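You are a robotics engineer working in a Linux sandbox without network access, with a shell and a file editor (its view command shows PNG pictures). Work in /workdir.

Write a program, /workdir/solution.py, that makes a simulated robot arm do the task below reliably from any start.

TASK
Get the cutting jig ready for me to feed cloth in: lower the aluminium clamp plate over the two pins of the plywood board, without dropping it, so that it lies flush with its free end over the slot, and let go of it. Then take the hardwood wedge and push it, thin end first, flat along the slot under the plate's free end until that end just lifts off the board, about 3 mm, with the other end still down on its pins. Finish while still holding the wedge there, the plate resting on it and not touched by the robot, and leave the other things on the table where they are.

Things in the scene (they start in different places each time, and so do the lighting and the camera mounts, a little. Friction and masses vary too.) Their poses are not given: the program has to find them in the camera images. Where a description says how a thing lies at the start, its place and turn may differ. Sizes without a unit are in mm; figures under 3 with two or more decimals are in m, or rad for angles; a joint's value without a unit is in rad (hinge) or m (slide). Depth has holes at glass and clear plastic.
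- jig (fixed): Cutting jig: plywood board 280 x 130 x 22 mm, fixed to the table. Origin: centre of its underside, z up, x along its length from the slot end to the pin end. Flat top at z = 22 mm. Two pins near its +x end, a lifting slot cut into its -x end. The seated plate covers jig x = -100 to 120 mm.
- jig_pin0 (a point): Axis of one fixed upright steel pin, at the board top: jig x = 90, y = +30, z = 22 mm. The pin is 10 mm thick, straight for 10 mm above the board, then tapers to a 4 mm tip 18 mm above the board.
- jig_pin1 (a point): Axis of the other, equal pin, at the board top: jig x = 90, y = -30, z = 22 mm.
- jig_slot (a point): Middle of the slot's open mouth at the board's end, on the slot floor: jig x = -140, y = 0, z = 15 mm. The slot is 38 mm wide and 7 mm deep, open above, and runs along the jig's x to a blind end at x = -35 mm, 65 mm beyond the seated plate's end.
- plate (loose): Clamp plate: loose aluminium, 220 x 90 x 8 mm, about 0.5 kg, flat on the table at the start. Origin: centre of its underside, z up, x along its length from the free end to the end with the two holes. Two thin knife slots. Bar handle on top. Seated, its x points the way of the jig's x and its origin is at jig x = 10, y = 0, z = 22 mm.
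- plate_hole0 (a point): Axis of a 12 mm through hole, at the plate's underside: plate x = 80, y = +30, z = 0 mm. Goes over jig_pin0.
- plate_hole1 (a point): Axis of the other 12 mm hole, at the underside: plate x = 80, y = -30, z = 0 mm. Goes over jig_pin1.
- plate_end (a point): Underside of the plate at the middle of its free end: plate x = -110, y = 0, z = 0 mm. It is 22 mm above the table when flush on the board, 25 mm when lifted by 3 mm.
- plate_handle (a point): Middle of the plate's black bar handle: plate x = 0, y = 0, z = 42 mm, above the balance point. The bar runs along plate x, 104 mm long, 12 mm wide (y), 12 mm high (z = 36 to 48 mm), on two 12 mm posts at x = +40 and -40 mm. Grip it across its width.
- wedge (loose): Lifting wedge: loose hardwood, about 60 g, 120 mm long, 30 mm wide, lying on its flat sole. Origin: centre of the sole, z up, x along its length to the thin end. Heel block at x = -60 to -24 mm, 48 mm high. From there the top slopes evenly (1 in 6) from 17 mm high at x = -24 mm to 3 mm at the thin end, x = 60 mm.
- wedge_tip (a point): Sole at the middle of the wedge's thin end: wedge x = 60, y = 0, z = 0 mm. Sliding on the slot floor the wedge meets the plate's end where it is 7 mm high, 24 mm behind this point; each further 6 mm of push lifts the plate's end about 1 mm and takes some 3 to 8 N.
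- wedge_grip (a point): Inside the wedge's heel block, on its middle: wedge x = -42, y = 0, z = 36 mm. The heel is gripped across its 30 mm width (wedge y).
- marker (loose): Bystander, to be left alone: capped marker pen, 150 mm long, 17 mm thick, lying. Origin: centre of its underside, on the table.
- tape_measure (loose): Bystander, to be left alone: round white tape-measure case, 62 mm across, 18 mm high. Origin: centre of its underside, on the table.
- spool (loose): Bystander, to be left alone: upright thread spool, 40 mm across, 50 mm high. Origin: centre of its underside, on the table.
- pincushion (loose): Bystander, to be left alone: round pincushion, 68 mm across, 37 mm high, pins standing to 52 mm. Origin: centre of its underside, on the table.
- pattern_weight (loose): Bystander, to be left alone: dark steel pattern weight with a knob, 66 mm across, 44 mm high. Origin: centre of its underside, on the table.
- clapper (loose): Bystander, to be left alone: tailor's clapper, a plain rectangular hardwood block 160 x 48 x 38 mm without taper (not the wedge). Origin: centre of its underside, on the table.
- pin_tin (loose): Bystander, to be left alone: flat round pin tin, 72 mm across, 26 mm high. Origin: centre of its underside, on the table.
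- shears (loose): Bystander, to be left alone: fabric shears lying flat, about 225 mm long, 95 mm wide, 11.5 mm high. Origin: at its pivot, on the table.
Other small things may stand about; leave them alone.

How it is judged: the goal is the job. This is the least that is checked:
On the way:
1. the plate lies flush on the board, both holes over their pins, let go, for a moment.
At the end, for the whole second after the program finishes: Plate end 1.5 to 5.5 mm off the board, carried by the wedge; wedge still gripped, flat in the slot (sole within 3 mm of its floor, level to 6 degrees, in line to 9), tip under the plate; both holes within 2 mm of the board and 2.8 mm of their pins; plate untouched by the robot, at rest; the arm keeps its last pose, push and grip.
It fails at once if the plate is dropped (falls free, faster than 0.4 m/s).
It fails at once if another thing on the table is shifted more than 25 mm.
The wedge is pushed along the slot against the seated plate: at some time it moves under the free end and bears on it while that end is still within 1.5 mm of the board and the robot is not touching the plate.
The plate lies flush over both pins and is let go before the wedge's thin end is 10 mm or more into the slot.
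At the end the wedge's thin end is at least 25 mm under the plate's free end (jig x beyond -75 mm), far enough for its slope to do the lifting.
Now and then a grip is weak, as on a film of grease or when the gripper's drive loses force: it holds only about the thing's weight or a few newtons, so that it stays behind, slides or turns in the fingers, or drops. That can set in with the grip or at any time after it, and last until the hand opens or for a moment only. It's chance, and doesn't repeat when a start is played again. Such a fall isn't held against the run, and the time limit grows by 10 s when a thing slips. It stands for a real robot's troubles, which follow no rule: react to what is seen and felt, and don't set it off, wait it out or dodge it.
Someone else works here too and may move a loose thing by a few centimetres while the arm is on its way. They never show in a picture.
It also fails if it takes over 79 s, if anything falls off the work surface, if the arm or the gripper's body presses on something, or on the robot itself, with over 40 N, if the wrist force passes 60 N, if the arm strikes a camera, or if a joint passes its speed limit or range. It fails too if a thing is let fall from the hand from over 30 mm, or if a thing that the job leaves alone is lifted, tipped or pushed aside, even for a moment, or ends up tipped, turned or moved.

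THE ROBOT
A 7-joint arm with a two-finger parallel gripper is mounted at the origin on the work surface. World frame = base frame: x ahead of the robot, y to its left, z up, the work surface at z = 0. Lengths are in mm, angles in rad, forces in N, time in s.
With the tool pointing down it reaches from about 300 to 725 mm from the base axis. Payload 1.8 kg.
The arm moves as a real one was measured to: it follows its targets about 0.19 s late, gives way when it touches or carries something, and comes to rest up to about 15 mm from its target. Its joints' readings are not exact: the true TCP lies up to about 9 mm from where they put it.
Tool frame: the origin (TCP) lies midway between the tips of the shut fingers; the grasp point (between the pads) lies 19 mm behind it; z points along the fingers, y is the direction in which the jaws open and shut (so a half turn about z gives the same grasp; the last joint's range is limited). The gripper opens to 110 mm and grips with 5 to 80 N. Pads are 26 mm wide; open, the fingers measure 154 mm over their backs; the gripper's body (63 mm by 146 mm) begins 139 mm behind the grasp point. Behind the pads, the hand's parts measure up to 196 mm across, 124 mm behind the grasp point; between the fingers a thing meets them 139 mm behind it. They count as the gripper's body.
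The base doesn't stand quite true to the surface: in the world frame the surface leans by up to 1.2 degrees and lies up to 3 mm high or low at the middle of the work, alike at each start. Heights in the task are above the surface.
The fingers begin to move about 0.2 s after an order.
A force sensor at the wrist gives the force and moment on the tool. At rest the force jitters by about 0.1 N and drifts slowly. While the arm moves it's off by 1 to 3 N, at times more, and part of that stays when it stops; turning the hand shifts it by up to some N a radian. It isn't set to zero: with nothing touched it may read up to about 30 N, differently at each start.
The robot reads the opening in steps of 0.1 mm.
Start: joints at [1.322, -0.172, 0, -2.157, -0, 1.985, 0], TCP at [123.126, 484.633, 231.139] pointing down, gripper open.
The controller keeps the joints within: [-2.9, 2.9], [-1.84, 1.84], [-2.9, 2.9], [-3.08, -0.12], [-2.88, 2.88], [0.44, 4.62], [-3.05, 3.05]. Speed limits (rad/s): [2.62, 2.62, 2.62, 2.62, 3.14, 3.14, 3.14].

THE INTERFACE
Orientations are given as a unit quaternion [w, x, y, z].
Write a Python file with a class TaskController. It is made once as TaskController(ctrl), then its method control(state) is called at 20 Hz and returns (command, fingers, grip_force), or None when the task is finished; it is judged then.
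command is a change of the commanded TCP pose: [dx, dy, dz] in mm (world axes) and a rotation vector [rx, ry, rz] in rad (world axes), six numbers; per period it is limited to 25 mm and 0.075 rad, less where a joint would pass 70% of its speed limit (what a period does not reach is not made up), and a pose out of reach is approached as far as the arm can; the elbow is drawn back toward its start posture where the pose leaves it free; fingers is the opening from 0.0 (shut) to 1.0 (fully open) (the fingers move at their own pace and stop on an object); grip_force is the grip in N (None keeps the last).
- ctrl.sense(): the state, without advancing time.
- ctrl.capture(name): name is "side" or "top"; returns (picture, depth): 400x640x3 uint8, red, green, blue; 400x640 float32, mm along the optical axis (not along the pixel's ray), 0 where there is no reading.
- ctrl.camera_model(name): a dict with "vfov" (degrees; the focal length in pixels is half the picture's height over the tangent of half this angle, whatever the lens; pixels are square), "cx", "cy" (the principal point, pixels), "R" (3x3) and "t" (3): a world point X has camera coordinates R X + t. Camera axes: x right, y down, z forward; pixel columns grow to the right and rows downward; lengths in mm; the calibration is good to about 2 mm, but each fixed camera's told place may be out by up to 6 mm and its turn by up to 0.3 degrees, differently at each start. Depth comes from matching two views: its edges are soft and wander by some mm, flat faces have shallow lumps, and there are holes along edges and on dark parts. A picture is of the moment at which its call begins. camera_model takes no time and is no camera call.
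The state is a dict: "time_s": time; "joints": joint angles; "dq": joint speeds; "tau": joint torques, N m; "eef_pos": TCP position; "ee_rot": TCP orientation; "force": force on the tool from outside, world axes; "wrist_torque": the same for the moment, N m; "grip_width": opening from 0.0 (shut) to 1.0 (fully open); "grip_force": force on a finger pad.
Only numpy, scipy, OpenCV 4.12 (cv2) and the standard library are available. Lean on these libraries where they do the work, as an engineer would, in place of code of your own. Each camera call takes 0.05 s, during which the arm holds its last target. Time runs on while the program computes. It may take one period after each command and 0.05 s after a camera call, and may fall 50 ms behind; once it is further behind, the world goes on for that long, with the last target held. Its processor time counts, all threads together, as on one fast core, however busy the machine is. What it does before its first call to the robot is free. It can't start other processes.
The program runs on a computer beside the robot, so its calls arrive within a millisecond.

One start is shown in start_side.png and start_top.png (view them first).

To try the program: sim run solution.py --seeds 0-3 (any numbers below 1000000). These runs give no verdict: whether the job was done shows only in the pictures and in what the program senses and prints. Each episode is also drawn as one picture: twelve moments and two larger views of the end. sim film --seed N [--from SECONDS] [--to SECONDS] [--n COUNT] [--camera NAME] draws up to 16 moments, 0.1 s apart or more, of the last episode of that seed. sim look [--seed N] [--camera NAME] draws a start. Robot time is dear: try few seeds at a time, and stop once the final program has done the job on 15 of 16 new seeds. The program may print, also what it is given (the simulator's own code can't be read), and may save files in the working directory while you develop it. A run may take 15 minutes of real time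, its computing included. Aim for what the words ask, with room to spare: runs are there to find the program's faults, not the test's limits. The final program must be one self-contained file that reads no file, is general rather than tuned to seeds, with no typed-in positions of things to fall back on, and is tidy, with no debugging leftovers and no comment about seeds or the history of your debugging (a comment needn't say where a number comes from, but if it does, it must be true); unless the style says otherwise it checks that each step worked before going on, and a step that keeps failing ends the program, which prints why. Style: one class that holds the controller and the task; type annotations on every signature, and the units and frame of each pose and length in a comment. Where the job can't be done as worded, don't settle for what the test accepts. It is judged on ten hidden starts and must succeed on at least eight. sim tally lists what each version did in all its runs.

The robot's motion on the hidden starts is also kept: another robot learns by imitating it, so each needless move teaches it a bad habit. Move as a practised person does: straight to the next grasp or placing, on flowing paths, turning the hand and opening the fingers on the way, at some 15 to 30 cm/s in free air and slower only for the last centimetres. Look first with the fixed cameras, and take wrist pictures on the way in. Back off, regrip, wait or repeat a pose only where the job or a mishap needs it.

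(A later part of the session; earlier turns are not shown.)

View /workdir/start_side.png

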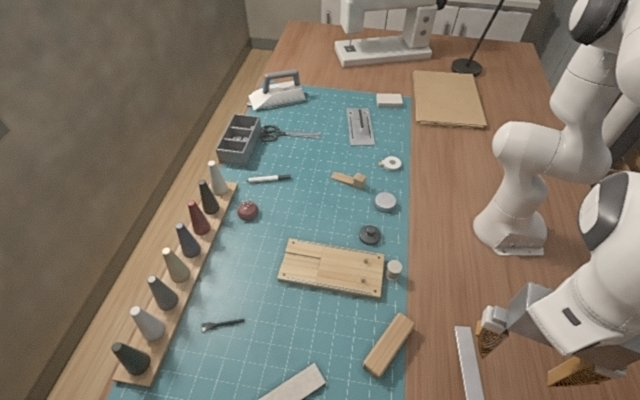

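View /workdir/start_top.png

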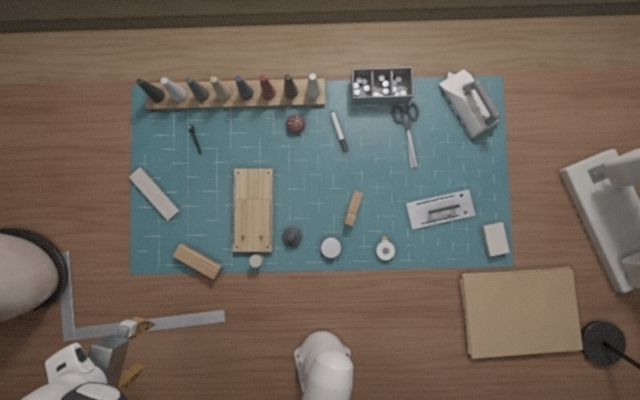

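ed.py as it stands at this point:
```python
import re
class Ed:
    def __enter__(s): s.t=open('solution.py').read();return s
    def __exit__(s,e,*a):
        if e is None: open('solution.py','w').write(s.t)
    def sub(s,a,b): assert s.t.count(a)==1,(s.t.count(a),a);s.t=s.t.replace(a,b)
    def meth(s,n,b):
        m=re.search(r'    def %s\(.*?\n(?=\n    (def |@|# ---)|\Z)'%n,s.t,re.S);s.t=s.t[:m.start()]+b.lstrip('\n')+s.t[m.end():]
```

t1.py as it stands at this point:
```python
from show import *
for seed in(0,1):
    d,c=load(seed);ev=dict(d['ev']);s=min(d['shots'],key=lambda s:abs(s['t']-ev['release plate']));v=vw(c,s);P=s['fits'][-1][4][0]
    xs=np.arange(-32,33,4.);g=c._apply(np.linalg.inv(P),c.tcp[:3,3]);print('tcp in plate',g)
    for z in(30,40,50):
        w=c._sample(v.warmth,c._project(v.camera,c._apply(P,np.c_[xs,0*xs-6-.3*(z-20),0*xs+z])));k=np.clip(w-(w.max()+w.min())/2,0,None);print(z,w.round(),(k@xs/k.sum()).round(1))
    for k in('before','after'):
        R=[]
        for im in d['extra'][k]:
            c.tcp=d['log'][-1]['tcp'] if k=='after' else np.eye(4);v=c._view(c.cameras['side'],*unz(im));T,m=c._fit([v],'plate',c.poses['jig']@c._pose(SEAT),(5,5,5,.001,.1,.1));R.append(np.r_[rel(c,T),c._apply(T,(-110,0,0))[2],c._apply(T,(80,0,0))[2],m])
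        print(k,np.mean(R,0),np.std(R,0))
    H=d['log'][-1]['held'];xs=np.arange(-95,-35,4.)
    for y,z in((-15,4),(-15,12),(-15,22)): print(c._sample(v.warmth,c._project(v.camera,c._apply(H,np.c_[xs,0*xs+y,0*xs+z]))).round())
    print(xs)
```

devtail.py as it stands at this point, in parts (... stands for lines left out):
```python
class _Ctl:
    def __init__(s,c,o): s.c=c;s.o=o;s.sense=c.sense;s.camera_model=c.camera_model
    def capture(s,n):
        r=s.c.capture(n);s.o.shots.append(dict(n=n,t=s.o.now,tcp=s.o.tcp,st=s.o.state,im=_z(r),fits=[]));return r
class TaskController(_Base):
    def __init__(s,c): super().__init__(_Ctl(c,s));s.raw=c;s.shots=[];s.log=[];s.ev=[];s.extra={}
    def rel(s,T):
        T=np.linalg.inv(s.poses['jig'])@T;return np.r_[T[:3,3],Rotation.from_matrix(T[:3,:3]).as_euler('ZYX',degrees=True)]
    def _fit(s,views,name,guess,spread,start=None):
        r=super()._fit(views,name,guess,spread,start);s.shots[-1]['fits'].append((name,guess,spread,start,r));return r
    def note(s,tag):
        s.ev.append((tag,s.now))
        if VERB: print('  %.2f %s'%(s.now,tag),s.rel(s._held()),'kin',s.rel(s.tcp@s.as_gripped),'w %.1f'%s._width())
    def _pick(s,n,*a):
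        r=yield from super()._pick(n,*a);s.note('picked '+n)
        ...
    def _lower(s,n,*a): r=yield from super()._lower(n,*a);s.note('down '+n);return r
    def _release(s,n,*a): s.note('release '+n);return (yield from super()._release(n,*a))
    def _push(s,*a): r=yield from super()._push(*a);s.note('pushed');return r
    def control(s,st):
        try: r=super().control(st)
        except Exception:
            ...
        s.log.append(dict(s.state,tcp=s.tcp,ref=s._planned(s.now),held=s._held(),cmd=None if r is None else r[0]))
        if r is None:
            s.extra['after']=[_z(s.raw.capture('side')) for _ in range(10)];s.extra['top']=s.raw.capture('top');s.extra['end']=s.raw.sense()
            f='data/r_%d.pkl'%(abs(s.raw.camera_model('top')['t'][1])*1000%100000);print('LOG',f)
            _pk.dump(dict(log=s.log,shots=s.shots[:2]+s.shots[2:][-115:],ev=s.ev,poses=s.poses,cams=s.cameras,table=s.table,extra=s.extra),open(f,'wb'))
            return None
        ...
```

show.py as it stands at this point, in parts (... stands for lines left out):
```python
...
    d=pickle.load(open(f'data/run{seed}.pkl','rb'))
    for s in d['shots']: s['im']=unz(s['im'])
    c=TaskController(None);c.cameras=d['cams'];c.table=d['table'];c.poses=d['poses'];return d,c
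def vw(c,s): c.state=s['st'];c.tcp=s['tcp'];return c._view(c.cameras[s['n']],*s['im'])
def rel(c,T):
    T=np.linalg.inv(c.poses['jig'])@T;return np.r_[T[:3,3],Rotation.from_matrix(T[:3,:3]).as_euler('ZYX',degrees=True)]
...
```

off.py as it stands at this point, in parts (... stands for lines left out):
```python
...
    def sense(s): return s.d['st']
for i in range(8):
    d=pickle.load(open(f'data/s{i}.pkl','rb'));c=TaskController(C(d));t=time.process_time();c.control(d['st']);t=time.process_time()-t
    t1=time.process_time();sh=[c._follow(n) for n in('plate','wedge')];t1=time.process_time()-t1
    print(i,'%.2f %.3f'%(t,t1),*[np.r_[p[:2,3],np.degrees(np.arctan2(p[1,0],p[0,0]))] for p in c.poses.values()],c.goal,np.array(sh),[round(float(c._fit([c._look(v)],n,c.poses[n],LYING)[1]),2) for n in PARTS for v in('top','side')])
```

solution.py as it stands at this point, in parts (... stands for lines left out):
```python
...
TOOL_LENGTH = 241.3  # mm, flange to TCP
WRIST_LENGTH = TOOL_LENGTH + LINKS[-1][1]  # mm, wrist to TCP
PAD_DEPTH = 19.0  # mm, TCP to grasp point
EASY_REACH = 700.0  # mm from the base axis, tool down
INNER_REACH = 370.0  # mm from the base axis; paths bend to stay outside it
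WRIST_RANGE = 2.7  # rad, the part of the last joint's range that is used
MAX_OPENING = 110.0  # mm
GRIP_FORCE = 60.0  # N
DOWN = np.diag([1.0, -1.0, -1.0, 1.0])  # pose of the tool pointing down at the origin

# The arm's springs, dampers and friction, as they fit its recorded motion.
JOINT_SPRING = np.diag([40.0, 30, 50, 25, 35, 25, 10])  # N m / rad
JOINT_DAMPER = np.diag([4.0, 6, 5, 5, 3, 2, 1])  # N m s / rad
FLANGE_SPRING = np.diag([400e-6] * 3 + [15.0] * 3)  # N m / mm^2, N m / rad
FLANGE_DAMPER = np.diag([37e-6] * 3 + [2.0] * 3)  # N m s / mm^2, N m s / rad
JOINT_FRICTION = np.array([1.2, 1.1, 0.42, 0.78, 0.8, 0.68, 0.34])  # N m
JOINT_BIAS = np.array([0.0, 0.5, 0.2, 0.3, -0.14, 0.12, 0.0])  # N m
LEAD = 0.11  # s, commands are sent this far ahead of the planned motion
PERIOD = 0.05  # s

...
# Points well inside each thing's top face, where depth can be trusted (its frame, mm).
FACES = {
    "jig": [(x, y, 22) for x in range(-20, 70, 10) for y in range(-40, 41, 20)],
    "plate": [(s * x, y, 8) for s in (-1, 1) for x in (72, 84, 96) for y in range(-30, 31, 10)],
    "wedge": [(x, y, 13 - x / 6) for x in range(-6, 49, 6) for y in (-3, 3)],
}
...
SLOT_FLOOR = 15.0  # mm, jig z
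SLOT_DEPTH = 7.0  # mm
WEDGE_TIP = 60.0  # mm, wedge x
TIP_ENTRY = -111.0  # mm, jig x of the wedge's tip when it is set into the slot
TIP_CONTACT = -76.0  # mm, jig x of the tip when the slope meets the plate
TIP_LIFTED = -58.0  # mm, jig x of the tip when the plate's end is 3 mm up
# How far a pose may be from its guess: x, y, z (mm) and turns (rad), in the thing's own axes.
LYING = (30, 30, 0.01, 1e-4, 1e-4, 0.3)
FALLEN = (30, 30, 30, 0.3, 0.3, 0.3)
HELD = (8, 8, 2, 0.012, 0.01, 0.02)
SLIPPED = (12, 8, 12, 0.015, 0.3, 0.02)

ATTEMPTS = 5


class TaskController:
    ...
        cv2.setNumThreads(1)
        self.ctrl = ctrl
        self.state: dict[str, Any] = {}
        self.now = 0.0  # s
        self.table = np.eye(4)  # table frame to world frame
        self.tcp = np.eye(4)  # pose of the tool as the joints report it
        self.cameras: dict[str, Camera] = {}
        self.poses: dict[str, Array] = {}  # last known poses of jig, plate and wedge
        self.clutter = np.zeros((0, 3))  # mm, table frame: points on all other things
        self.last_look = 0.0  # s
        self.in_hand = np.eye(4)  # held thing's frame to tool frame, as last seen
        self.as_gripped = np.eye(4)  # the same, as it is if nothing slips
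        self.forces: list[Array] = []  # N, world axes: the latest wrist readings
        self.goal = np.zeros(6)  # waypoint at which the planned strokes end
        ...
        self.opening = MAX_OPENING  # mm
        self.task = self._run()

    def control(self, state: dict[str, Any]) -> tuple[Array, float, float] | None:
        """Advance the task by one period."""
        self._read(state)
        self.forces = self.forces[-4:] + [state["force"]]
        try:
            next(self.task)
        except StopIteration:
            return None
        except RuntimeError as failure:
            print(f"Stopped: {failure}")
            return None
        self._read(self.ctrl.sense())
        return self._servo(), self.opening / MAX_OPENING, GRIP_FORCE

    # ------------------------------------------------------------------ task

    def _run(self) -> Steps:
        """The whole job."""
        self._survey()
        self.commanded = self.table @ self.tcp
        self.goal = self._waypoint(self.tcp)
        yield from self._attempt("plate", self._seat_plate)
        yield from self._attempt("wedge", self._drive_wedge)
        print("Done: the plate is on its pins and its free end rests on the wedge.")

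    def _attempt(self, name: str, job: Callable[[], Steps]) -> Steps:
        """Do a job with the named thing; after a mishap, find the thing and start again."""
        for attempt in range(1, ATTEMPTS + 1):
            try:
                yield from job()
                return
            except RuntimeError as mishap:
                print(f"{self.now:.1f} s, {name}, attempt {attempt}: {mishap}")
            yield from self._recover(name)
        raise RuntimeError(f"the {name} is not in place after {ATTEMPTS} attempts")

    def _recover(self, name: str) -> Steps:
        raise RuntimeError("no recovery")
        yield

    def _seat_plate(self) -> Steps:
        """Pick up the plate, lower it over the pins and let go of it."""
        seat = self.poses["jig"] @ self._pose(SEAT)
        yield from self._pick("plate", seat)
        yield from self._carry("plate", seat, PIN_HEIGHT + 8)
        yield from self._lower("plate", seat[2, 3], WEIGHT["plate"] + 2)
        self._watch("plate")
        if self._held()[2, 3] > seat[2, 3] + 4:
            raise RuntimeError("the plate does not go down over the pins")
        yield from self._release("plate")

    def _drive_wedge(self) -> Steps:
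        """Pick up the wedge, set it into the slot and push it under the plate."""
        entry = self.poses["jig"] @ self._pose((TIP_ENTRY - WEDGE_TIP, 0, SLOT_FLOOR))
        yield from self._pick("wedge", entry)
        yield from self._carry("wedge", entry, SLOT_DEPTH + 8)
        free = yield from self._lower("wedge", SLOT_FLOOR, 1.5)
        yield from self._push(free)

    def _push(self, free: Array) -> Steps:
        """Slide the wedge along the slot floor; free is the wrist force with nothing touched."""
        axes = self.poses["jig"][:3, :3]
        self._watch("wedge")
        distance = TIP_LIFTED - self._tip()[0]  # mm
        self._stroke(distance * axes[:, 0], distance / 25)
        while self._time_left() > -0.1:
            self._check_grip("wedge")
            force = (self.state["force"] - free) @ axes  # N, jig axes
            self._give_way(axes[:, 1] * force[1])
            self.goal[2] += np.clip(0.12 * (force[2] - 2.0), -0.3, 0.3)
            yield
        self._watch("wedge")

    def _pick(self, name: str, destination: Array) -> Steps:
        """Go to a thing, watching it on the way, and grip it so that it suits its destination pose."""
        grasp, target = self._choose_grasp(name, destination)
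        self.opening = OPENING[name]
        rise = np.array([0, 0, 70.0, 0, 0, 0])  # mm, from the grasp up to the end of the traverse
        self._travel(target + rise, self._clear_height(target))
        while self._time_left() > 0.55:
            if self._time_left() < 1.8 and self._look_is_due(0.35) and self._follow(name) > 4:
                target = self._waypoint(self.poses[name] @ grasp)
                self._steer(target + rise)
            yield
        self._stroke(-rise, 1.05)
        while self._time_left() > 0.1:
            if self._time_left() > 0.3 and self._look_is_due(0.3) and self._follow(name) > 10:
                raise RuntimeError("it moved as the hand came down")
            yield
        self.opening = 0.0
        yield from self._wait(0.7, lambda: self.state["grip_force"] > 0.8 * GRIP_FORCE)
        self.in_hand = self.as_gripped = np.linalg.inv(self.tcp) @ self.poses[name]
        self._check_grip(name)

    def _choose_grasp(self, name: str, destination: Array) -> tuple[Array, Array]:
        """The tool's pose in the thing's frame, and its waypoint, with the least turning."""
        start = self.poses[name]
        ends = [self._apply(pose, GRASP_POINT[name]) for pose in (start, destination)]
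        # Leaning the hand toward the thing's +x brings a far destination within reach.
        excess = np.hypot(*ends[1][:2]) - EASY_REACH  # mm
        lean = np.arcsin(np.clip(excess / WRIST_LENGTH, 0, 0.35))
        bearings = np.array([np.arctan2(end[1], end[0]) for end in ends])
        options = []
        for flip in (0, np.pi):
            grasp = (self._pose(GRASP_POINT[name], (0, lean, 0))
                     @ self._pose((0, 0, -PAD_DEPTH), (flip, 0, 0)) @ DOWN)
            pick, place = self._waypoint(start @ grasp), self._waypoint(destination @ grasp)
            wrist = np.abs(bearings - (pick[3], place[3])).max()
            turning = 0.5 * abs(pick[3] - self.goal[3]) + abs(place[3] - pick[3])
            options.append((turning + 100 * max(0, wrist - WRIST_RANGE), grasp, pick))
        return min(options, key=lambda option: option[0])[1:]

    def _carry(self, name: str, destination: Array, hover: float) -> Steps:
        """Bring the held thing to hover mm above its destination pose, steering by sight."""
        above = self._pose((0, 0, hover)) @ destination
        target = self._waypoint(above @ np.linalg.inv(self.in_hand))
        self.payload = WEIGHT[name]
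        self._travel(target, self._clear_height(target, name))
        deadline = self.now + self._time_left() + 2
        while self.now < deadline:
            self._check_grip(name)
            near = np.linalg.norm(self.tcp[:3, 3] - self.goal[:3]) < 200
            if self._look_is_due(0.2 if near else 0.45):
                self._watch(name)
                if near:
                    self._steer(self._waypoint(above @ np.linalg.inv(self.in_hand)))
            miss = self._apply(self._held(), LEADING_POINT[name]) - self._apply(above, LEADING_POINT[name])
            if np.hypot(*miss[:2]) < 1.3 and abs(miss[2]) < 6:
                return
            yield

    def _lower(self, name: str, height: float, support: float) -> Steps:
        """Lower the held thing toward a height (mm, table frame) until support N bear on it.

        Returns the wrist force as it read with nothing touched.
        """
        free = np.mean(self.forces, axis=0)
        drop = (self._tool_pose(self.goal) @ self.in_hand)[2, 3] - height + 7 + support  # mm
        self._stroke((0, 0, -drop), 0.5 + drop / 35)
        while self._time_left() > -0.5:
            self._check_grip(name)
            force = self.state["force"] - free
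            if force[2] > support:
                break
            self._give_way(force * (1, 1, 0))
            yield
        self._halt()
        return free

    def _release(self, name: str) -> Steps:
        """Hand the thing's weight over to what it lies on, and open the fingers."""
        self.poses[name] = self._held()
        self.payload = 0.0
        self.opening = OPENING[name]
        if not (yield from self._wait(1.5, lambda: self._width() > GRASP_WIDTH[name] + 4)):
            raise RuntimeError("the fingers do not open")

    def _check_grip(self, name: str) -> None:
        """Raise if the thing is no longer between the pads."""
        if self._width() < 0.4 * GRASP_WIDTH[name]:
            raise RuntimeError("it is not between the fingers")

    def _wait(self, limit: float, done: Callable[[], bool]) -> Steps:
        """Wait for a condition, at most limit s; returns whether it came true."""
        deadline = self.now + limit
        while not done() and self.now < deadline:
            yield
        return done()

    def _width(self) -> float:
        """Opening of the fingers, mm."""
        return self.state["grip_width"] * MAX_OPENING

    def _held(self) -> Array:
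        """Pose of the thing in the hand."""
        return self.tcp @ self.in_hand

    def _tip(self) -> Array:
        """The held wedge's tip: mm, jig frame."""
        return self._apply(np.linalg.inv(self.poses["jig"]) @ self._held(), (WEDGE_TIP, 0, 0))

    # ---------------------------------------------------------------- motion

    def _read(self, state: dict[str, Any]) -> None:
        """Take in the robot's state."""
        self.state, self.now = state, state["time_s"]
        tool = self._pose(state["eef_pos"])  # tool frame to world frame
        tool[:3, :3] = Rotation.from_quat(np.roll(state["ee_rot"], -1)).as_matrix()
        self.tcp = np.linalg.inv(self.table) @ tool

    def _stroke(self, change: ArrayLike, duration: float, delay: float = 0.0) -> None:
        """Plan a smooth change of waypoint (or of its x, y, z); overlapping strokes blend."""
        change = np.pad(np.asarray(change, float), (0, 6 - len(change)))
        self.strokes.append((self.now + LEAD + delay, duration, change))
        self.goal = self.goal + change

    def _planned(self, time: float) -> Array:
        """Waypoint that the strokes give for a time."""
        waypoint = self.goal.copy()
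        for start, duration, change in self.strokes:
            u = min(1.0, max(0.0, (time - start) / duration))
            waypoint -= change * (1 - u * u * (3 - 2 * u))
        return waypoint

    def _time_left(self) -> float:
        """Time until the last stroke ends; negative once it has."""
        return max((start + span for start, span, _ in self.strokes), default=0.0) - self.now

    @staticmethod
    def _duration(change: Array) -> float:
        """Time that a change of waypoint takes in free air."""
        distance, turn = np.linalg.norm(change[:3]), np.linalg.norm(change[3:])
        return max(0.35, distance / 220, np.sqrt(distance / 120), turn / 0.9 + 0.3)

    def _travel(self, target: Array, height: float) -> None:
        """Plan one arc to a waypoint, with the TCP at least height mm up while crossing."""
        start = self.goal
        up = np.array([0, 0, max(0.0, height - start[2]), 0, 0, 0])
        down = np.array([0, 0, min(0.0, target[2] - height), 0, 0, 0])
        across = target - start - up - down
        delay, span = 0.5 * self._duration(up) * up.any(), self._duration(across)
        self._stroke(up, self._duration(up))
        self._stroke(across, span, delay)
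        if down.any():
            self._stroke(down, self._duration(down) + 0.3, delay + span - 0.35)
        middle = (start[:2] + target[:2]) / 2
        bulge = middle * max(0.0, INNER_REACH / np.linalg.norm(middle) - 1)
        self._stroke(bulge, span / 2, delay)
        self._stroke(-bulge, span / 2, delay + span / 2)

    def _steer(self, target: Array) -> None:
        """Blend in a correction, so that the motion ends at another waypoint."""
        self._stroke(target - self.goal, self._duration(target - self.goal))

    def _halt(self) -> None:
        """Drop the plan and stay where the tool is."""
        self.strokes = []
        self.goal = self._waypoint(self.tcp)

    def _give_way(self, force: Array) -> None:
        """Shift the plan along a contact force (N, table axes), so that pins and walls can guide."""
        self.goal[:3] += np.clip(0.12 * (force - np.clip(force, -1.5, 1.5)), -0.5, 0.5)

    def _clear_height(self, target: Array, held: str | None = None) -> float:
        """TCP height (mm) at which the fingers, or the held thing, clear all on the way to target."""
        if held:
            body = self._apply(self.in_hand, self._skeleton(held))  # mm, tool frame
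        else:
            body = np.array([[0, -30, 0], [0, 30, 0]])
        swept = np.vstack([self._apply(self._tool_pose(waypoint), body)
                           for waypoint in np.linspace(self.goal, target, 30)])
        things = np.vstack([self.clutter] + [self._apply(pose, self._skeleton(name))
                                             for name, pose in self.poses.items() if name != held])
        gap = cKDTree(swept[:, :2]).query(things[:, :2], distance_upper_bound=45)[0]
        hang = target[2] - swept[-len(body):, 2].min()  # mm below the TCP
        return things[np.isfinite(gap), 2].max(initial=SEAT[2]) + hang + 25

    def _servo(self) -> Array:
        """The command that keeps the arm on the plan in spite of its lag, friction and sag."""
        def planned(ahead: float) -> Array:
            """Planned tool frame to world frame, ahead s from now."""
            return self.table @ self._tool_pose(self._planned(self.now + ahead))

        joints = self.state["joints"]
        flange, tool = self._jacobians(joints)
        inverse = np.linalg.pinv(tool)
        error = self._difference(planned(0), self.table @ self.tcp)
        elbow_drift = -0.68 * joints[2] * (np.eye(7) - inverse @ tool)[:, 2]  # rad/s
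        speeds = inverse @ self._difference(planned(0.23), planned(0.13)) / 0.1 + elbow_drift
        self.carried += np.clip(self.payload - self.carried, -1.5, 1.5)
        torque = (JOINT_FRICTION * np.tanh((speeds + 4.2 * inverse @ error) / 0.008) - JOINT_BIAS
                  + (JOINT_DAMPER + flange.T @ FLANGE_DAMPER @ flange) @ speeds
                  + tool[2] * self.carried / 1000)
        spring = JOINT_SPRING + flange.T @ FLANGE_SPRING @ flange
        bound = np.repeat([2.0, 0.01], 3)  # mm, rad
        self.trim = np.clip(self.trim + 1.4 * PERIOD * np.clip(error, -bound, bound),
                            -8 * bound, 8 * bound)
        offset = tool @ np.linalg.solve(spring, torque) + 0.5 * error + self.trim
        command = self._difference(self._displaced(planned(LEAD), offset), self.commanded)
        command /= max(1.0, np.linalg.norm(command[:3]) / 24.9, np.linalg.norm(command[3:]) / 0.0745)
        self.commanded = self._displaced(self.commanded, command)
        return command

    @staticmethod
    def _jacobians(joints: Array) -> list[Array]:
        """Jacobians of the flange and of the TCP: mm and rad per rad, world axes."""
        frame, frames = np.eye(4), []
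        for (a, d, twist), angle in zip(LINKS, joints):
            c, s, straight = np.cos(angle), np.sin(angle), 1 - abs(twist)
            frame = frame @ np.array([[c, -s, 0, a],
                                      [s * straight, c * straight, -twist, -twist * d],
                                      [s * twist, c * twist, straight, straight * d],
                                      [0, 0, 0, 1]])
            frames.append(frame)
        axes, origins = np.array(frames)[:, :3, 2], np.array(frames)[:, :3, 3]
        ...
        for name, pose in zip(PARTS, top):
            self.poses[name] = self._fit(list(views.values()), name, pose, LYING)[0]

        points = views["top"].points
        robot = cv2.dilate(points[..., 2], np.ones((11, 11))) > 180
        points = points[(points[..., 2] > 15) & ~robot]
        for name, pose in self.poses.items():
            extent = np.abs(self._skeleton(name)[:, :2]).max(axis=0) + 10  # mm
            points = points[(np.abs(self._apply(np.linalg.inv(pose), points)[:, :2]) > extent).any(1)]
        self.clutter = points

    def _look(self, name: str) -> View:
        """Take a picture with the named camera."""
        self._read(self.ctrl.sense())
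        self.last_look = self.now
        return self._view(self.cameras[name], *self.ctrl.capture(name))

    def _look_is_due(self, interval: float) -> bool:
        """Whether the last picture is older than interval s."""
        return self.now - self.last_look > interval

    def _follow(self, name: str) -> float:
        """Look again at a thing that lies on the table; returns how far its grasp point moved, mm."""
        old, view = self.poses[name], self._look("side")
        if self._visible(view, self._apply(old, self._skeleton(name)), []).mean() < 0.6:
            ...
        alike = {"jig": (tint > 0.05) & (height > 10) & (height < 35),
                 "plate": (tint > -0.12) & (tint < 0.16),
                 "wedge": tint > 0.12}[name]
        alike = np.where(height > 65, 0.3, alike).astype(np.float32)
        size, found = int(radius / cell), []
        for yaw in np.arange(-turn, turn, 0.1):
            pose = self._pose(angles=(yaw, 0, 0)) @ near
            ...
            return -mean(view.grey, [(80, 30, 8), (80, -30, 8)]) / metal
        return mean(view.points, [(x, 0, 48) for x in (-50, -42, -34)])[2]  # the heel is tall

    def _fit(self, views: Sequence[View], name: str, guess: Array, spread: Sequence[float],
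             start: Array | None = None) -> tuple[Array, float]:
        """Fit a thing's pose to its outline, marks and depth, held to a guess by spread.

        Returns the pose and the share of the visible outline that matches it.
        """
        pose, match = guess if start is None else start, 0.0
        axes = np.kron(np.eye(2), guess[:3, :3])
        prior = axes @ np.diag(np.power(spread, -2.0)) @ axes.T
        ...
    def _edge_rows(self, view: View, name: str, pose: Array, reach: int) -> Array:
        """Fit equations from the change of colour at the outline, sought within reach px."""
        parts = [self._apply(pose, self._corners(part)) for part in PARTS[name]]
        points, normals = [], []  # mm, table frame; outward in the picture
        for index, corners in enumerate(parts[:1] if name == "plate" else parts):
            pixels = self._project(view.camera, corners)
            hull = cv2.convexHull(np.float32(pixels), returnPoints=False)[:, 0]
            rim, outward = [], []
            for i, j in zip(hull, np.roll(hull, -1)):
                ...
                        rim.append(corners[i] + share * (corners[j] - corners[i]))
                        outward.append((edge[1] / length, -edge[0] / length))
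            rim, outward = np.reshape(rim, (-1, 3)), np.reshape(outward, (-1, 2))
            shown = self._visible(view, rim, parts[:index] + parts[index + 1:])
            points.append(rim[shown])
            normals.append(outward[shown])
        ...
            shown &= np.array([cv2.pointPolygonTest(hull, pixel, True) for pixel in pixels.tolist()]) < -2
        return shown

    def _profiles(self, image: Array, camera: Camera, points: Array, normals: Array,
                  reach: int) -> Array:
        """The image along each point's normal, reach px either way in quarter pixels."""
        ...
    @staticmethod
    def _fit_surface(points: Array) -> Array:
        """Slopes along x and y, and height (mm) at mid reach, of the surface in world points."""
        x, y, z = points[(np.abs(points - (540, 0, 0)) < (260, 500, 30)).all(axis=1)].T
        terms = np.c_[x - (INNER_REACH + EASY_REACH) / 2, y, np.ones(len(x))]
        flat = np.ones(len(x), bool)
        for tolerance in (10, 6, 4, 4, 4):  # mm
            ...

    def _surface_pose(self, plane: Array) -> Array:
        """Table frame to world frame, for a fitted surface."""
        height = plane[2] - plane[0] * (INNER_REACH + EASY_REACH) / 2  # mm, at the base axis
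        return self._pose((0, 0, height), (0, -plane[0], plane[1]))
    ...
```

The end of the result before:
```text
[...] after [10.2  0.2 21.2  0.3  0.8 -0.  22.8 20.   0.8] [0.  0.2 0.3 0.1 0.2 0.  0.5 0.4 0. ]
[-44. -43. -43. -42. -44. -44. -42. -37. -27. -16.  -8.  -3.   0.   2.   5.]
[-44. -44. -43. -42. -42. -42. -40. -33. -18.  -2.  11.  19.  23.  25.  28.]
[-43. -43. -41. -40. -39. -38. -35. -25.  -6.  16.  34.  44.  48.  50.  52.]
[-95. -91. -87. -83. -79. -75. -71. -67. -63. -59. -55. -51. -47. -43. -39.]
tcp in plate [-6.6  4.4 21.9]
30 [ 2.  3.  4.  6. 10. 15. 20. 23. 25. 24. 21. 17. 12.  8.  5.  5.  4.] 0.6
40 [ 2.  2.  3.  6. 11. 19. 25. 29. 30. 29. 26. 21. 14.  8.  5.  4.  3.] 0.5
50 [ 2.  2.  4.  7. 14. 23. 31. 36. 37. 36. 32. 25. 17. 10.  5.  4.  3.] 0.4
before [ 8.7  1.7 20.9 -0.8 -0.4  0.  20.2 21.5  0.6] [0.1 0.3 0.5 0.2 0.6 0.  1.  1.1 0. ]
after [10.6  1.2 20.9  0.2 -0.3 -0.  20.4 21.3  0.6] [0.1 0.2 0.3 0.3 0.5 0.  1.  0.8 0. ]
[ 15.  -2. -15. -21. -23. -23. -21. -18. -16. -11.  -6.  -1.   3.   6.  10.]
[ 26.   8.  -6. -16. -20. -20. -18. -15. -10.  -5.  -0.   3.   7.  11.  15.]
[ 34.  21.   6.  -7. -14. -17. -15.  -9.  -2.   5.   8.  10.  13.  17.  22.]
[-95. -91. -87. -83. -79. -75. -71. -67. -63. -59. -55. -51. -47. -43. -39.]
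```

```bash
cd /workdir; cat > e2.py <<'E'
from ed import Ed
with Ed() as e:
    a=e.t.index("    def control(self");b=e.t.index("    def _wait(self")
    e.t=e.t[:a]+'''    def control(self, state: dict[str, Any]) -> tuple[Array, float, float] | None:
        """Advance the task by one period."""
        self._read(state)
        self.forces = self.forces[-5:] + [state["force"]]
        self.look_now, self.look_next = self.look_next, False
        try:
            next(self.task)
        except StopIteration:
            return None
        except RuntimeError as failure:
            print(f"Stopped: {failure}")
            return None
        self._read(self.ctrl.sense())
        return self._servo(), self.opening / MAX_OPENING, GRIP_FORCE

    # ------------------------------------------------------------------ task

    def _run(self) -> Steps:
        """The whole job."""
        self._survey()
        self.commanded = self.table @ self.tcp
        self._halt()
        yield from self._attempt("plate", self._seat_plate)
        yield from self._attempt("wedge", self._drive_wedge)
        if not self._is_seated(self._fit([self._look("side")], "plate", self._seat(), SLIPPED)[0], 9):
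            raise RuntimeError("the plate has come off its seat")
        print("Done: the plate is on its pins and its free end rests on the wedge.")

    def _attempt(self, name: str, job: Callable[[], Steps]) -> Steps:
        """Do a job with the named thing; after a mishap, find the thing and start again."""
        for attempt in range(1, ATTEMPTS + 1):
            try:
                if attempt > 1:
                    yield from self._recover(name)
                yield from job()
                return
            except RuntimeError as mishap:
                print(f"The {name}, attempt {attempt} ({self.state['time_s']:.1f} s): {mishap}")
        raise RuntimeError(f"the {name} is not in place after {ATTEMPTS} attempts")

    def _seat_plate(self) -> Steps:
        """Pick up the plate, lower it over the pins and let go of it."""
        if self._is_seated(self.poses["plate"]):
            return
        yield from self._pick("plate", self._seat())
        for aside in AIMS:
            yield from self._carry("plate", self._seat() @ self._pose((0, aside, 0)), PIN_HEIGHT + 8)
            yield from self._lower("plate", SEAT[2] - 14, WEIGHT["plate"] + 1.5)
            view = self._watch("plate")
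            if self._is_seated(self._held()):
                self._calibrate_hand(view)
                yield from self._release("plate")
                return
            print("The plate did not go down over the pins; aiming again.")
        raise RuntimeError("it does not go down over the pins")

    def _drive_wedge(self) -> Steps:
        """Pick up the wedge, set it into the slot and push it under the plate."""
        entry = self.poses["jig"] @ self._pose((TIP_ENTRY - WEDGE_TIP, 0, SLOT_FLOOR))
        yield from self._pick("wedge", entry)
        yield from self._withdraw()
        for aside in AIMS:
            yield from self._carry("wedge", entry @ self._pose((0, aside, 0)), SLOT_DEPTH + 7)
            free = yield from self._lower("wedge", SLOT_FLOOR - 2.5, 1.8)
            if self._tip()[2] < SLOT_FLOOR + 4:
                break
            print("The wedge did not go down into the slot; aiming again.")
        else:
            raise RuntimeError("it does not go down into the slot")
        touching = False
        for _ in range(ATTEMPTS):
            before = self._heel_overhang()
            touching = yield from self._push(free, touching)
            after = self._heel_overhang()
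            slip = after if after > 3 and after - before > 3 else 0.0  # mm
            self.in_hand = self.in_hand @ self._pose((-slip, 0, 0))
            if not touching or self._tip()[0] < TIP_CONTACT - 8:
                raise RuntimeError("it does not bear on the plate")
            if not slip and self._grip_is_firm():
                return
            print("The grip on the wedge gave way; gripping it again where the plate holds it.")
            yield from self._release("wedge")
            self._stroke(-slip * entry[:3, 0], 0.5)
            yield from self._finish(0.15)
            yield from self._grip("wedge")
        raise RuntimeError("it keeps sliding in the fingers")

    def _push(self, free: Array, touching: bool) -> Steps:
        """Slide the wedge along the slot floor until it has raised the plate's end.

        free is the wrist force (N, world axes) with nothing touched. touching says whether the
        slope has been felt to meet the plate; the same is returned after the push.
        """
        axes = self.poses["jig"][:3, :3]
        sliding, speed = [0.0], 0.0  # N, drag before the plate is met; mm/s
        deadline = self.now + 8
        while (tip := self._tip())[0] < TIP_LIFTED:
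            self._check_grip("wedge")
            force = (self.state["force"] - free) @ axes  # N, jig axes
            drag = -force[0] - 0.4 * max(force[2], 0.0)  # N, beyond the friction of the floor
            early = tip[0] < TIP_CONTACT - 8
            if drag > (5 if early else 15) or self.now > deadline:
                raise RuntimeError("it is blocked in the slot")
            if early:
                sliding.append(drag)
            elif not touching and drag > np.median(sliding[-8:]) + 0.9:
                touching = True
                ahead = np.clip(TIP_CONTACT + 1 - tip[0], -6, 6)  # mm, touch against sight
                self.in_hand = self.in_hand @ self._pose((0.6 * ahead, 0, 0))
            speed = min(speed + 10, 45, 8 + 2 * (TIP_LIFTED - tip[0]))
            self.goal[:3] += speed * PERIOD * axes[:, 0]
            self._give_way(axes[:, 1] * force[1])
            # Pressing down too early would rock the tip up against the plate's end.
            may_sink = tip[0] > PLATE_END and tip[2] > SLOT_FLOOR - 3
            self.goal[2] += np.clip(0.1 * (force[2] - 1.5), -0.2 * may_sink, 0.3)
            yield
        self._halt()
        yield
        return touching

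    def _withdraw(self) -> Steps:
        """Draw the held wedge back along the slot, if its tip is at or under the plate."""
        x, y, z = self._tip()
        if x > PLATE_END - 6 and abs(y) < 12 and z < SEAT[2]:
            self._stroke((TIP_ENTRY - x) * self.poses["jig"][:3, 0], 0.9)
            yield from self._finish()

    def _pick(self, name: str, destination: Array) -> Steps:
        """Grip a thing in the way that suits its destination pose."""
        # Leaning the hand toward the thing's +x brings a far destination within reach.
        excess = np.hypot(*self._apply(destination, GRASP_POINT[name])[:2]) - EASY_REACH  # mm
        lean = np.arcsin(np.clip(excess / WRIST_LENGTH, 0, 0.3) + np.clip(self.poses[name][2, 0], 0, 0.2))
        grasp = self._choose_grasp(name, self._pose(GRASP_POINT[name], (0, lean, 0)), destination)
        yield from self._reach(name, grasp)
        yield from self._grip(name)

    def _choose_grasp(self, name: str, grip: Array, destination: Array) -> Array:
        """Of the two tool poses at a grip (both in the thing's frame), the one that turns least."""
        options = []
        for flip in (0, np.pi):
            grasp = grip @ self._pose((0, 0, -PAD_DEPTH), (flip, 0, 0)) @ DOWN
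            pick, place = (self._waypoint(pose @ grasp) for pose in (self.poses[name], destination))
            wrist = max(abs(np.arctan2(end[1], end[0]) - end[3]) for end in (pick, place))
            turning = 0.5 * abs(pick[3] - self.goal[3]) + abs(place[3] - pick[3])
            options.append((turning + 100 * max(0, wrist - WRIST_RANGE), grasp))
        return min(options, key=lambda option: option[0])[1]

    def _reach(self, name: str, grasp: Array) -> Steps:
        """Bring the open hand to a grasp (tool pose in the thing's frame), watching the thing."""
        self.opening = OPENING[name]
        target = self._waypoint(self.poses[name] @ grasp)
        rise, overlap = 70.0, 0.5  # mm from the grasp up to the traverse; s that both motions share
        self._travel(target + rise * UP, self._clear_height(target))
        free = self.state["force"]
        while rise or self._time_left() > 0.15:
            distance = np.hypot(*(self.tcp[:2, 3] - target[:2]))  # mm
            height = self.tcp[2, 3] - target[2]  # mm
            if height > 45:
                free = np.mean(self.forces, axis=0)
            elif not rise and self.state["force"][2] - free[2] > 8:
                raise RuntimeError("the fingers met something on the way down")
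            if distance < 300 and height > 25 and self._look_is_due(0.22):
                shift = self._follow(name, "top" if distance > 130 else "side")
                target = self._waypoint(self.poses[name] @ grasp, target[3])
                if shift > 8 and not rise:
                    self.goal, self.strokes = self._planned(self.now + LEAD), []
                    rise, overlap = max(45.0, self.goal[2] - target[2]), 0.25
                if shift:
                    self._steer(target + rise * UP)
            if rise and self._time_left() < overlap:
                self._stroke(-rise * UP, 0.45 + rise / 120)
                rise = 0.0
            yield

    def _grip(self, name: str) -> Steps:
        """Shut the fingers on a thing; if they feel weak, open and shut them again."""
        for _ in range(ATTEMPTS):
            self.opening = 0.0
            firm = yield from self._wait(0.8, self._grip_is_firm)
            self.in_hand = self.as_gripped = np.linalg.inv(self.tcp) @ self.poses[name]
            self._check_grip(name)
            if firm:
                return
            yield from self._release(name)
        raise RuntimeError("the grip stays weak")

    def _carry(self, name: str, destination: Array, hover: float) -> Steps:
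        """Bring the held thing to hover mm above its destination pose, steering by sight."""
        above = self._pose((0, 0, hover)) @ destination
        aim = self._apply(above, LEADING_POINT[name])  # mm, table frame
        first = self._waypoint(above @ np.linalg.inv(self.in_hand))
        self.payload = WEIGHT[name]
        if np.hypot(*(first - self.goal)[:2]) < 10:
            self._steer(first)
        else:
            self._travel(first, self._clear_height(first, name))
        deadline = self.now + self._time_left() + 1.5
        while self.now < deadline:
            self._check_grip(name)
            near = np.linalg.norm(self.tcp[:3, 3] - self.goal[:3]) < 200
            if self._look_is_due(0.17 if near else 0.32):
                self._watch(name)
                target = self._waypoint(above @ np.linalg.inv(self.in_hand), first[3])
                if abs(target[4] - first[4]) > 0.25:
                    raise RuntimeError("it has turned in the fingers")
                self._steer(target)
            miss = self._apply(self._held(), LEADING_POINT[name]) - aim
            if np.hypot(*miss[:2]) < 2 and abs(miss[2]) < 5:
                return
            yield

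    def _lower(self, name: str, height: float, support: float) -> Steps:
        """Lower the held thing to a height (mm, table frame), or until support N bear on it.

        Returns the wrist force (N, world axes) as it read with nothing touched.
        """
        readings = list(self.forces)
        drop = (self._tool_pose(self.goal) @ self.in_hand)[2, 3] - height  # mm
        self._stroke(-drop * UP, 0.35 + abs(drop) / 36)
        while self._time_left() > -0.05:
            self._check_grip(name)
            if len(readings) < 13:
                readings.append(self.state["force"])
            force = np.mean(self.forces[-2:], axis=0) - np.median(readings, axis=0)
            if len(readings) == 13:
                if force[2] > support:
                    self._halt()
                    break
                self._give_way(force * (1, 1, 0))
            yield
        return np.median(readings, axis=0)

    def _release(self, name: str) -> Steps:
        """Hand the thing's weight over to what it lies on, and open the fingers."""
        self.poses[name] = self._held()
        self.payload = 0.0
        self.opening = max(OPENING[name], self._width() + 10)
        loose = self._width() + 6  # mm
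        if not (yield from self._wait(1.5, lambda: self._width() > loose)):
            raise RuntimeError("the fingers do not open")

    def _recover(self, name: str) -> Steps:
        """After a mishap: put the thing back if it is still held, rise, and see where it lies."""
        self._brake()
        if not self.opening:
            if self._holds(name):
                yield from self._put_back(name)
            yield from self._release(name)
        self._steer(self.goal + max(0.0, LOOKOUT - self.goal[2]) * UP)
        yield from self._finish()
        self.poses[name] = self._find_fallen(name)

    def _put_back(self, name: str) -> Steps:
        """Set the held thing down where it was picked up."""
        if name == "wedge":
            yield from self._withdraw()
        target = self._waypoint(self.poses[name] @ np.linalg.inv(self.in_hand)) + 20 * UP
        target[4] = np.clip(target[4], -0.5, 0.5)
        self._travel(target, self._clear_height(target, name))
        while self._time_left() > 0.2:
            self._check_grip(name)
            yield
        yield from self._lower(name, self.poses[name][2, 3] - 8, WEIGHT[name] + 2)

    def _check_grip(self, name: str) -> None:
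        """Raise if the thing is no longer between the pads."""
        if not self._holds(name):
            raise RuntimeError("it is not between the fingers")

    def _holds(self, name: str) -> bool:
        """Whether the thing keeps the shut fingers apart."""
        return self._width() > 0.3 * GRASP_WIDTH[name]

    def _grip_is_firm(self) -> bool:
        """Whether the pads press with a good part of the ordered force."""
        return self.state["grip_force"] > 0.35 * GRIP_FORCE

    def _seat(self) -> Array:
        """Pose of the plate when it is seated."""
        return self.poses["jig"] @ self._pose(SEAT)

    def _is_seated(self, plate: Array, lift: float = 5.0) -> bool:
        """Whether a plate pose has the holes down on the pins, and the free end under lift mm."""
        points = np.array([(80, 30, 0), (80, -30, 0), (-110, 0, 0)])  # mm, plate frame
        misses = np.abs(self._apply(plate, points) - self._apply(self._seat(), points))
        return misses[:2].max() < 5.5 and misses[2, 2] < lift

    def _finish(self, early: float = 0.0) -> Steps:
        """Let the planned strokes run until early s before their end."""
        while self._time_left() > early:
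            yield

'''+e.t[b:]
    e.sub('''        self.state, self.now = state, state["time_s"]
''','''        self.now += min(state["time_s"] - self.state["time_s"], 2 * PERIOD)
        self.state = state
''')
    e.sub('''Any] = {}
        self.now = 0.0  # s
''','''Any] = {"time_s": 0.0}
        self.now = 0.0  # s, the plan's clock; it stands still during long computations
''')
    e.sub('''        self.last_look = 0.0  # s
''','''        self.last_look = 0.0  # s
        self.look_now = self.look_next = False  # a picture is booked for this or the next period
''')
    e.meth('_look_is_due','''
    def _look_is_due(self, interval: float) -> bool:
        """Book a picture interval s after the last one; true in the period after the booking."""
        self.look_next = not self.look_now and self.now - self.last_look > interval
        return self.look_now
''')
    e.sub('''    def _give_way(''','''    def _brake(self) -> None:
        """Drop the plan and coast to a stop."""
        span = 0.5  # s; a stroke is at its fastest, 1.5 times its mean speed, halfway through
        speed = (self._planned(self.now + PERIOD) - self._planned(self.now)) / PERIOD
        self._halt()
        self.goal -= speed * span / 3
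        self._stroke(speed * span / 1.5, span, -LEAD - span / 2)

    def _give_way(''')
    e.meth('_servo','''
    def _servo(self) -> Array:
        """The command that keeps the arm on the plan in spite of its lag, friction and sag."""
        lead = LEAD + self.look_next * PERIOD / 2  # a picture holds the command for longer
        past, present, soon, before, ahead, after = (  # planned tool frame to world frame
            self.table @ self._tool_pose(self._planned(self.now + offset))
            for offset in (-0.025, 0, 0.025, lead - 0.1, lead, lead + 0.1))
        joints = self.state["joints"]
        flange, tool = self._jacobians(joints)
        inverse = np.linalg.pinv(tool)
        error = self._difference(present, self.table @ self.tcp)
        error_rate = self._difference(soon, past) / 0.05 - tool @ self.state["dq"]
        arriving, leaving = self._difference(ahead, before) / 0.1, self._difference(after, ahead) / 0.1
        speeds = inverse @ (0.65 * arriving + 0.35 * leaving)  # rad/s
        elbow_drift = -0.68 * joints[2] * (np.eye(7) - inverse @ tool)[:, 2]  # rad/s
        self.carried += np.clip(self.payload - self.carried, -1.5, 1.5)
        torque = (JOINT_FRICTION * np.tanh((speeds + elbow_drift + 5 * inverse @ error) / 0.008)
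                  + (JOINT_DAMPER + flange.T @ FLANGE_DAMPER @ flange) @ speeds
                  + ARM_MASS * 1e-6 * flange[:3].T @ (leaving - arriving)[:3] / 0.1
                  + tool[2] * self.carried / 1000 - JOINT_BIAS)  # N m
        spring = JOINT_SPRING + flange.T @ FLANGE_SPRING @ flange
        bound = np.repeat([2.0, 0.01], 3)  # mm, rad
        self.trim = np.clip(self.trim + 1.6 * PERIOD * np.clip(error, -bound, bound),
                            -8 * bound, 8 * bound)
        offset = tool @ np.linalg.solve(spring, torque) + 0.45 * error + 0.045 * error_rate + self.trim
        command = self._difference(self._displaced(ahead, offset), self.commanded)
        command /= max(1.0, np.linalg.norm(command[:3]) / 24.9, np.linalg.norm(command[3:]) / 0.0745)
        self.commanded = self._displaced(self.commanded, command)
        return command
''')
    e.sub("[1.2, 1.1, 0.42, 0.78, 0.8, 0.68, 0.34]","[1.05, 1.15, 0.37, 0.8, 0.78, 0.67, 0.37]")
    e.sub("[0.0, 0.5, 0.2, 0.3, -0.14, 0.12, 0.0])  # N m\nLEAD = 0.11","[0.0, 0.5, 0.0, 0.3, -0.08, 0.12, 0.0])  # N m\nARM_MASS = 6.0  # kg, as felt at the flange\nLEAD = 0.12")
    e.sub("EASY_REACH = 700.0  # mm from the base axis, tool down","EASY_REACH = 740.0  # mm from the base axis, tool down\nMID_REACH = 520.0  # mm, world x of the middle of the work")
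    e.t=e.t.replace("(INNER_REACH + EASY_REACH) / 2","MID_REACH").replace("(540, 0, 0)","(MID_REACH, 0, 0)")
    e.sub("GRIP_FORCE = 60.0","GRIP_FORCE = 70.0")
    e.sub("\n\n# The arm's springs","\nUP = np.array([0, 0, 1.0, 0, 0, 0])  # change of waypoint for 1 mm of height\n\n# The arm's springs")
    e.sub("ATTEMPTS = 5\n","LOOKOUT = 130.0  # mm, table z of the TCP at which the side camera sees past the fingers\nAIMS = (0.0, 0.0, 3.0, -3.0)  # mm, jig y: offsets tried in turn if a thing does not go in\nATTEMPTS = 6\n")
    e.sub("HELD = (8, 8, 2, 0.012, 0.01, 0.02)",'HELD = {"plate": (8, 8, 1.0, 0.008, 0.008, 0.02), "wedge": (5, 5, 0.3, 0.005, 0.005, 0.015)}')
    e.sub("SLIPPED = (12, 8, 12, 0.015, 0.3, 0.02)","SLIPPED = (12, 5, 12, 0.015, 0.3, 0.015)")
    e.sub("for x in (72, 84, 96) for y in range(-30, 31, 10)","for x in (70, 80, 90) for y in range(-18, 19, 6)")
    e.sub('''        up = np.array([0, 0, max(0.0, height - start[2]), 0, 0, 0])
        down = np.array([0, 0, min(0.0, target[2] - height), 0, 0, 0])
''','''        up, down = max(0.0, height - start[2]) * UP, min(0.0, target[2] - height) * UP
''')
    e.meth('_waypoint','''
    def _waypoint(tool: Array, near: float | None = None) -> Array:
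        """Waypoint of a tool pose; its yaw is the nearest to near, or to the last joint's middle."""
        yaw, pitch, roll = Rotation.from_matrix((tool @ DOWN)[:3, :3]).as_euler("ZYX")
        near = np.arctan2(tool[1, 3], tool[0, 3]) if near is None else near
        return np.r_[tool[:3, 3], near + (yaw - near + np.pi) % (2 * np.pi) - np.pi, pitch, roll]
''')
    e.sub("        self.goal = self._waypoint(self.tcp)\n","        self.goal = self._waypoint(self.tcp, self.goal[3])\n")
    e.sub("TIP_ENTRY =","PLATE_END = -100.0  # mm, jig x of the seated plate's free end\nTIP_ENTRY =")
    e.sub('''        points = views["top"].points
        robot = cv2.dilate(points[..., 2], np.ones((11, 11))) > 180
''','''        points = views["top"].points
        points[..., 2] = cv2.medianBlur(points[..., 2], 3)
        robot = cv2.dilate(points[..., 2], np.ones((11, 11))) > 180
''')
    e.sub("        self.clutter = points\n","        self.clutter = points\n        self._read(self.ctrl.sense())\n")
    e.meth('_follow','''
    def _follow(self, name: str, camera: str) -> float:
        """Look again at a thing at rest; returns how far its ends have moved (mm), if they have."""
        old, view, skeleton = self.poses[name], self._look(camera), self._skeleton(name)
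        if self._visible(view, self._apply(old, skeleton), []).mean() < 0.6:
            return 0.0
        new, match = self._fit([view], name, self._search(view, name, old, 0.9), LYING)
        shift = np.linalg.norm(self._apply(new, skeleton) - self._apply(old, skeleton), axis=1).max()
        if match < 0.7 or shift < 5:
            return 0.0
        self.poses[name] = new
        return shift
''')
    e.meth('_watch','''
    def _watch(self, name: str) -> View:
        """Look where the held thing is, and update its pose in the hand."""
        view = self._look("side")
        guess = self.tcp @ self.as_gripped
        guess[:2, 3] = self._held()[:2, 3]
        pose, match = self._fit([view], name, guess, HELD[name])
        loose, loose_match = self._fit([view], name, pose if match > 0.6 else guess, SLIPPED)
        if max(match, loose_match) < 0.6:
            pivot = self._pose(GRASP_POINT[name])
            turned = [guess @ pivot @ self._pose(angles=(0, pitch, 0)) @ np.linalg.inv(pivot)
                      for pitch in (-0.25, 0.25, 0.55)]
            loose, loose_match = max((self._fit([view], name, start, SLIPPED) for start in turned),
                                     key=lambda fit: fit[1])
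        change = self._difference(loose, pose)
        if loose_match > max(0.7, match - 0.05) and (
                abs(change[2]) > 6 or np.linalg.norm(change[3:]) > 0.07):
            self.in_hand = self.as_gripped = np.linalg.inv(self.tcp) @ loose
        elif match > 0.5:
            self.in_hand = np.linalg.inv(self.tcp) @ pose
        return view

    def _calibrate_hand(self, view: View) -> None:
        """Make the reported TCP agree with where the fingers are seen on the plate's handle."""
        plate = self._held()
        along = np.arange(-32.0, 33.0)  # mm, plate x
        warmth = self._flank(view, plate, along, 12, 40)
        finger = np.clip(warmth - (warmth.max() + warmth.min()) / 2, 1e-6, None)
        reported = self._apply(np.linalg.inv(plate), self.tcp[:3, 3])  # mm, plate frame
        shift = plate[:3, :2] @ ((np.average(along, weights=finger), 0) - reported[:2])
        self.table = self.table @ self._pose(-shift)
        self.tcp = self._pose(shift) @ self.tcp
        self.goal[:3] += shift
        self.in_hand = np.linalg.inv(self.tcp) @ plate

    def _heel_overhang(self) -> float:
        """How much further back the held wedge's heel is seen than it is believed to be, mm."""
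        along = np.arange(-92.0, -40.0)  # mm, wedge x
        warmth = self._flank(self._look("side"), self._held(), along, 15, 12)
        return PARTS["wedge"][1][0] - along[ndimage.gaussian_filter1d(warmth, 3, order=1).argmax()]

    def _flank(self, view: View, pose: Array, along: Array, out: float, up: float) -> Array:
        """Warmth at x = along, |y| = out, z = up (mm, thing's frame), on the camera's side."""
        side = np.sign((-view.camera.R.T @ view.camera.t - pose[:3, 3]) @ pose[:3, 1])
        points = self._apply(pose, [(x, side * out, up) for x in along])
        return self._sample(view.warmth, self._project(view.camera, points))

    def _find_fallen(self, name: str) -> Array:
        """Pose of a thing about where it was last seen; it may lie tilted on something."""
        views = [self._look("side"), self._look("top")]
        last = self.poses[name]
        near = self._pose((*last[:2, 3], 0), (np.arctan2(last[1, 0], last[0, 0]), 0, 0))
        flat = self._search(views[0], name, near, np.pi if name == "wedge" else 1.2)
        # What lies on something else is nearer the camera, along the same line of sight.
        face = self._apply(flat, FACES[name])
        seen = self._sample(views[0].points, np.round(self._project(views[0].camera, face)))
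        pose = self._pose(np.median(seen - face, axis=0)) @ flat
        for _ in range(2):
            pose, match = self._fit(views, name, pose, FALLEN)
        level, level_match = self._fit(views, name, flat, LYING)
        if np.abs(self._apply(pose, FACES[name]) - face)[:, 2].max() < 6 and level_match > match - 0.1:
            pose, match = level, level_match
        if match < 0.55:
            raise RuntimeError("it is not to be seen")
        return pose
''')
    e.sub('''        points, normals = [], []  # mm, table frame; outward in the picture
        for index, corners in enumerate(parts[:1] if name == "plate" else parts):
''','''        points, normals = [], []  # mm, table frame; outward in the picture
        # The handle has no colour of its own, and a gripped heel merges with the fingers.
        for index, corners in enumerate(parts if name == "wedge" and self.opening else parts[:1]):
''')
    e.sub("parts[:index] + parts[index + 1:])","parts[:index] + parts[index + 1:] + self._camouflage(name))")
    e.sub('''    def _profiles(''','''    def _camouflage(self, name: str) -> list[Array]:
        """Corners (mm, table frame) of the solids against which a thing's colour does not show."""
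        if name == "wedge" and "jig" in self.poses:
            return [self._apply(self.poses["jig"], self._corners(PARTS["jig"][0]))]
        return []

    def _profiles(''')
    e.sub('''        alike = np.where(height > 65, 0.3, alike).astype(np.float32)
''','''        hidden = np.zeros_like(view.grey)
        for solid in view.hand + self._camouflage(name):
            cv2.fillConvexPoly(hidden, cv2.convexHull(np.int32(self._project(view.camera, solid))), 1.0)
        hidden = self._sample(cv2.dilate(hidden, np.ones((3, 3))), pixels) > 0
        alike = np.where(hidden | (height > 65), 0.3, alike).astype(np.float32)
''')
    e.sub(''' spread: Sequence[float],
             start: Array | None = None) ->''','''
             spread: Sequence[float]) ->''')
    e.sub("guess if start is None else start, 0.0","guess, 0.0")
s=open('devtail.py').read()
s=s.replace("super()._fit(views,name,guess,spread,start)","super()._fit(views,name,guess,spread)").replace("t=s.o.now,","t=s.o.state['time_s'],op=s.o.opening,").replace("(tag,s.now)","(tag,s.state['time_s'])").replace("%(s.now,tag)","%(s.state['time_s'],tag)")
s=s.replace("    def control(","""    def _follow(s,n,c):
        r=super()._follow(n,c)
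        if r: print('  %.2f follow'%s.state['time_s'],n,c,'%.1f'%r)
        return r
    def _watch(s,n):
        a=s.as_gripped;r=super()._watch(n)
        if a is not s.as_gripped: print('  %.2f SLIP'%s.state['time_s'],n,s.rel(s._held())-s.rel(s.tcp@a))
        return r
    def _heel_overhang(s):
        r=super()._heel_overhang();s.extra.setdefault('heel',[]).append(float(r));return r
    def _calibrate_hand(s,v): a=s.tcp[:3,3].copy();super()._calibrate_hand(v);s.extra['cal']=s.tcp[:3,3]-a
    def _find_fallen(s,n): r=super()._find_fallen(n);print('  fallen',n,s.rel(r));return r
    def control(""").replace("print('LOG',f)","print('LOG',f);print('  heel',s.extra.get('heel'),'cal',s.extra.get('cal'))")
open('devtail.py','w').write(s)
E
python3 e2.py; sed -i "s/def vw(c,s): /def vw(c,s): c.opening=s.get('op',0);/" show.py; sed -i "s/c._follow(n)/c._follow(n,'side')/" off.py; python3 off.py | cut -c1-20,140-; python3 t1.py | grep 'before\|after'; for z in 4 7.9; do sed "1a PARTS['plate']=((-110,110,90,$z,8,8),PARTS['plate'][1])" t1.py > t1b.py; echo $z; python3 t1b.py | grep 'before\|after'; done
```

```text
0 0.44 0.049 [ 487.2 1.0, 0.86, 0.94, 1.0, 1.0]
1 0.38 0.048 [ 585.2 1.0, 0.92, 1.0, 1.0, 1.0]
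2 0.40 0.051 [ 500.2.0, 0.98, 0.98, 1.0, 1.0]
3 0.39 0.046 [505.1 1.0, 1.0, 1.0, 1.0]
4 0.39 0.049 [495.7 96, 0.89, 1.0, 1.0, 1.0]
5 0.40 0.051 [542.8 0.79, 1.0, 1.0, 1.0]
6 0.38 0.047 [486.7 98, 0.97, 1.0, 1.0, 1.0]
7 0.40 0.051 [530.9 0.99, 1.0, 1.0, 1.0]
before [ 9.3  1.3 20.3 -0.4  0.9 -0.  22.1 19.   0.8] [0.1 0.2 0.5 0.1 0.4 0.  1.  0.6 0. ]
after [10.3  0.3 20.9  0.5  1.4 -0.  23.5 19.   0.8] [0.  0.2 0.4 0.1 0.3 0.  0.7 0.5 0. ]
before [ 8.7  1.6 21.  -0.7 -0.1 -0.  20.9 21.1  0.6] [0.1 0.2 0.3 0.2 0.6 0.  1.2 1.  0. ]
after [10.6  1.2 21.   0.3 -0.2 -0.  20.6 21.3  0.6] [0.1 0.2 0.4 0.3 0.6 0.  1.2 0.9 0. ]
4
before [ 9.3  1.3 20.2 -0.2  0.9 -0.  21.9 19.   1. ] [0.1 0.2 0.5 0.2 0.5 0.  1.2 0.7 0. ]
after [10.3  0.4 20.9  0.5  1.4 -0.  23.6 19.   1. ] [0.  0.2 0.4 0.1 0.3 0.  0.7 0.6 0. ]
before [ 8.7  1.4 21.  -0.5 -0.  -0.  20.9 21.1  0.6] [0.1 0.3 0.5 0.4 0.6 0.  1.2 1.1 0. ]
after [10.6  0.9 21.  -0.1 -0.2 -0.  20.7 21.2  0.6] [0.1 0.3 0.4 0.3 0.5 0.  1.2 0.8 0. ]
7.9
before [ 9.3  0.2 20.3 -0.2  0.9 -0.  22.  19.1  1. ] [0.  0.2 0.5 0.2 0.4 0.  1.  0.6 0. ]
after [10.3 -0.5 20.9  0.5  1.4 -0.  23.6 19.   1. ] [0.  0.2 0.4 0.1 0.3 0.  0.8 0.5 0. ]
before [ 8.7 -0.2 21.  -0.7 -0.  -0.  20.9 21.   0.9] [0.1 0.3 0.5 0.3 0.5 0.  1.  1.  0. ]
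after [10.6 -0.6 21.2 -0.3 -0.2 -0.  20.8 21.4  0.9] [0.1 0.3 0.4 0.4 0.6 0.  1.2 0.9 0. ]
```

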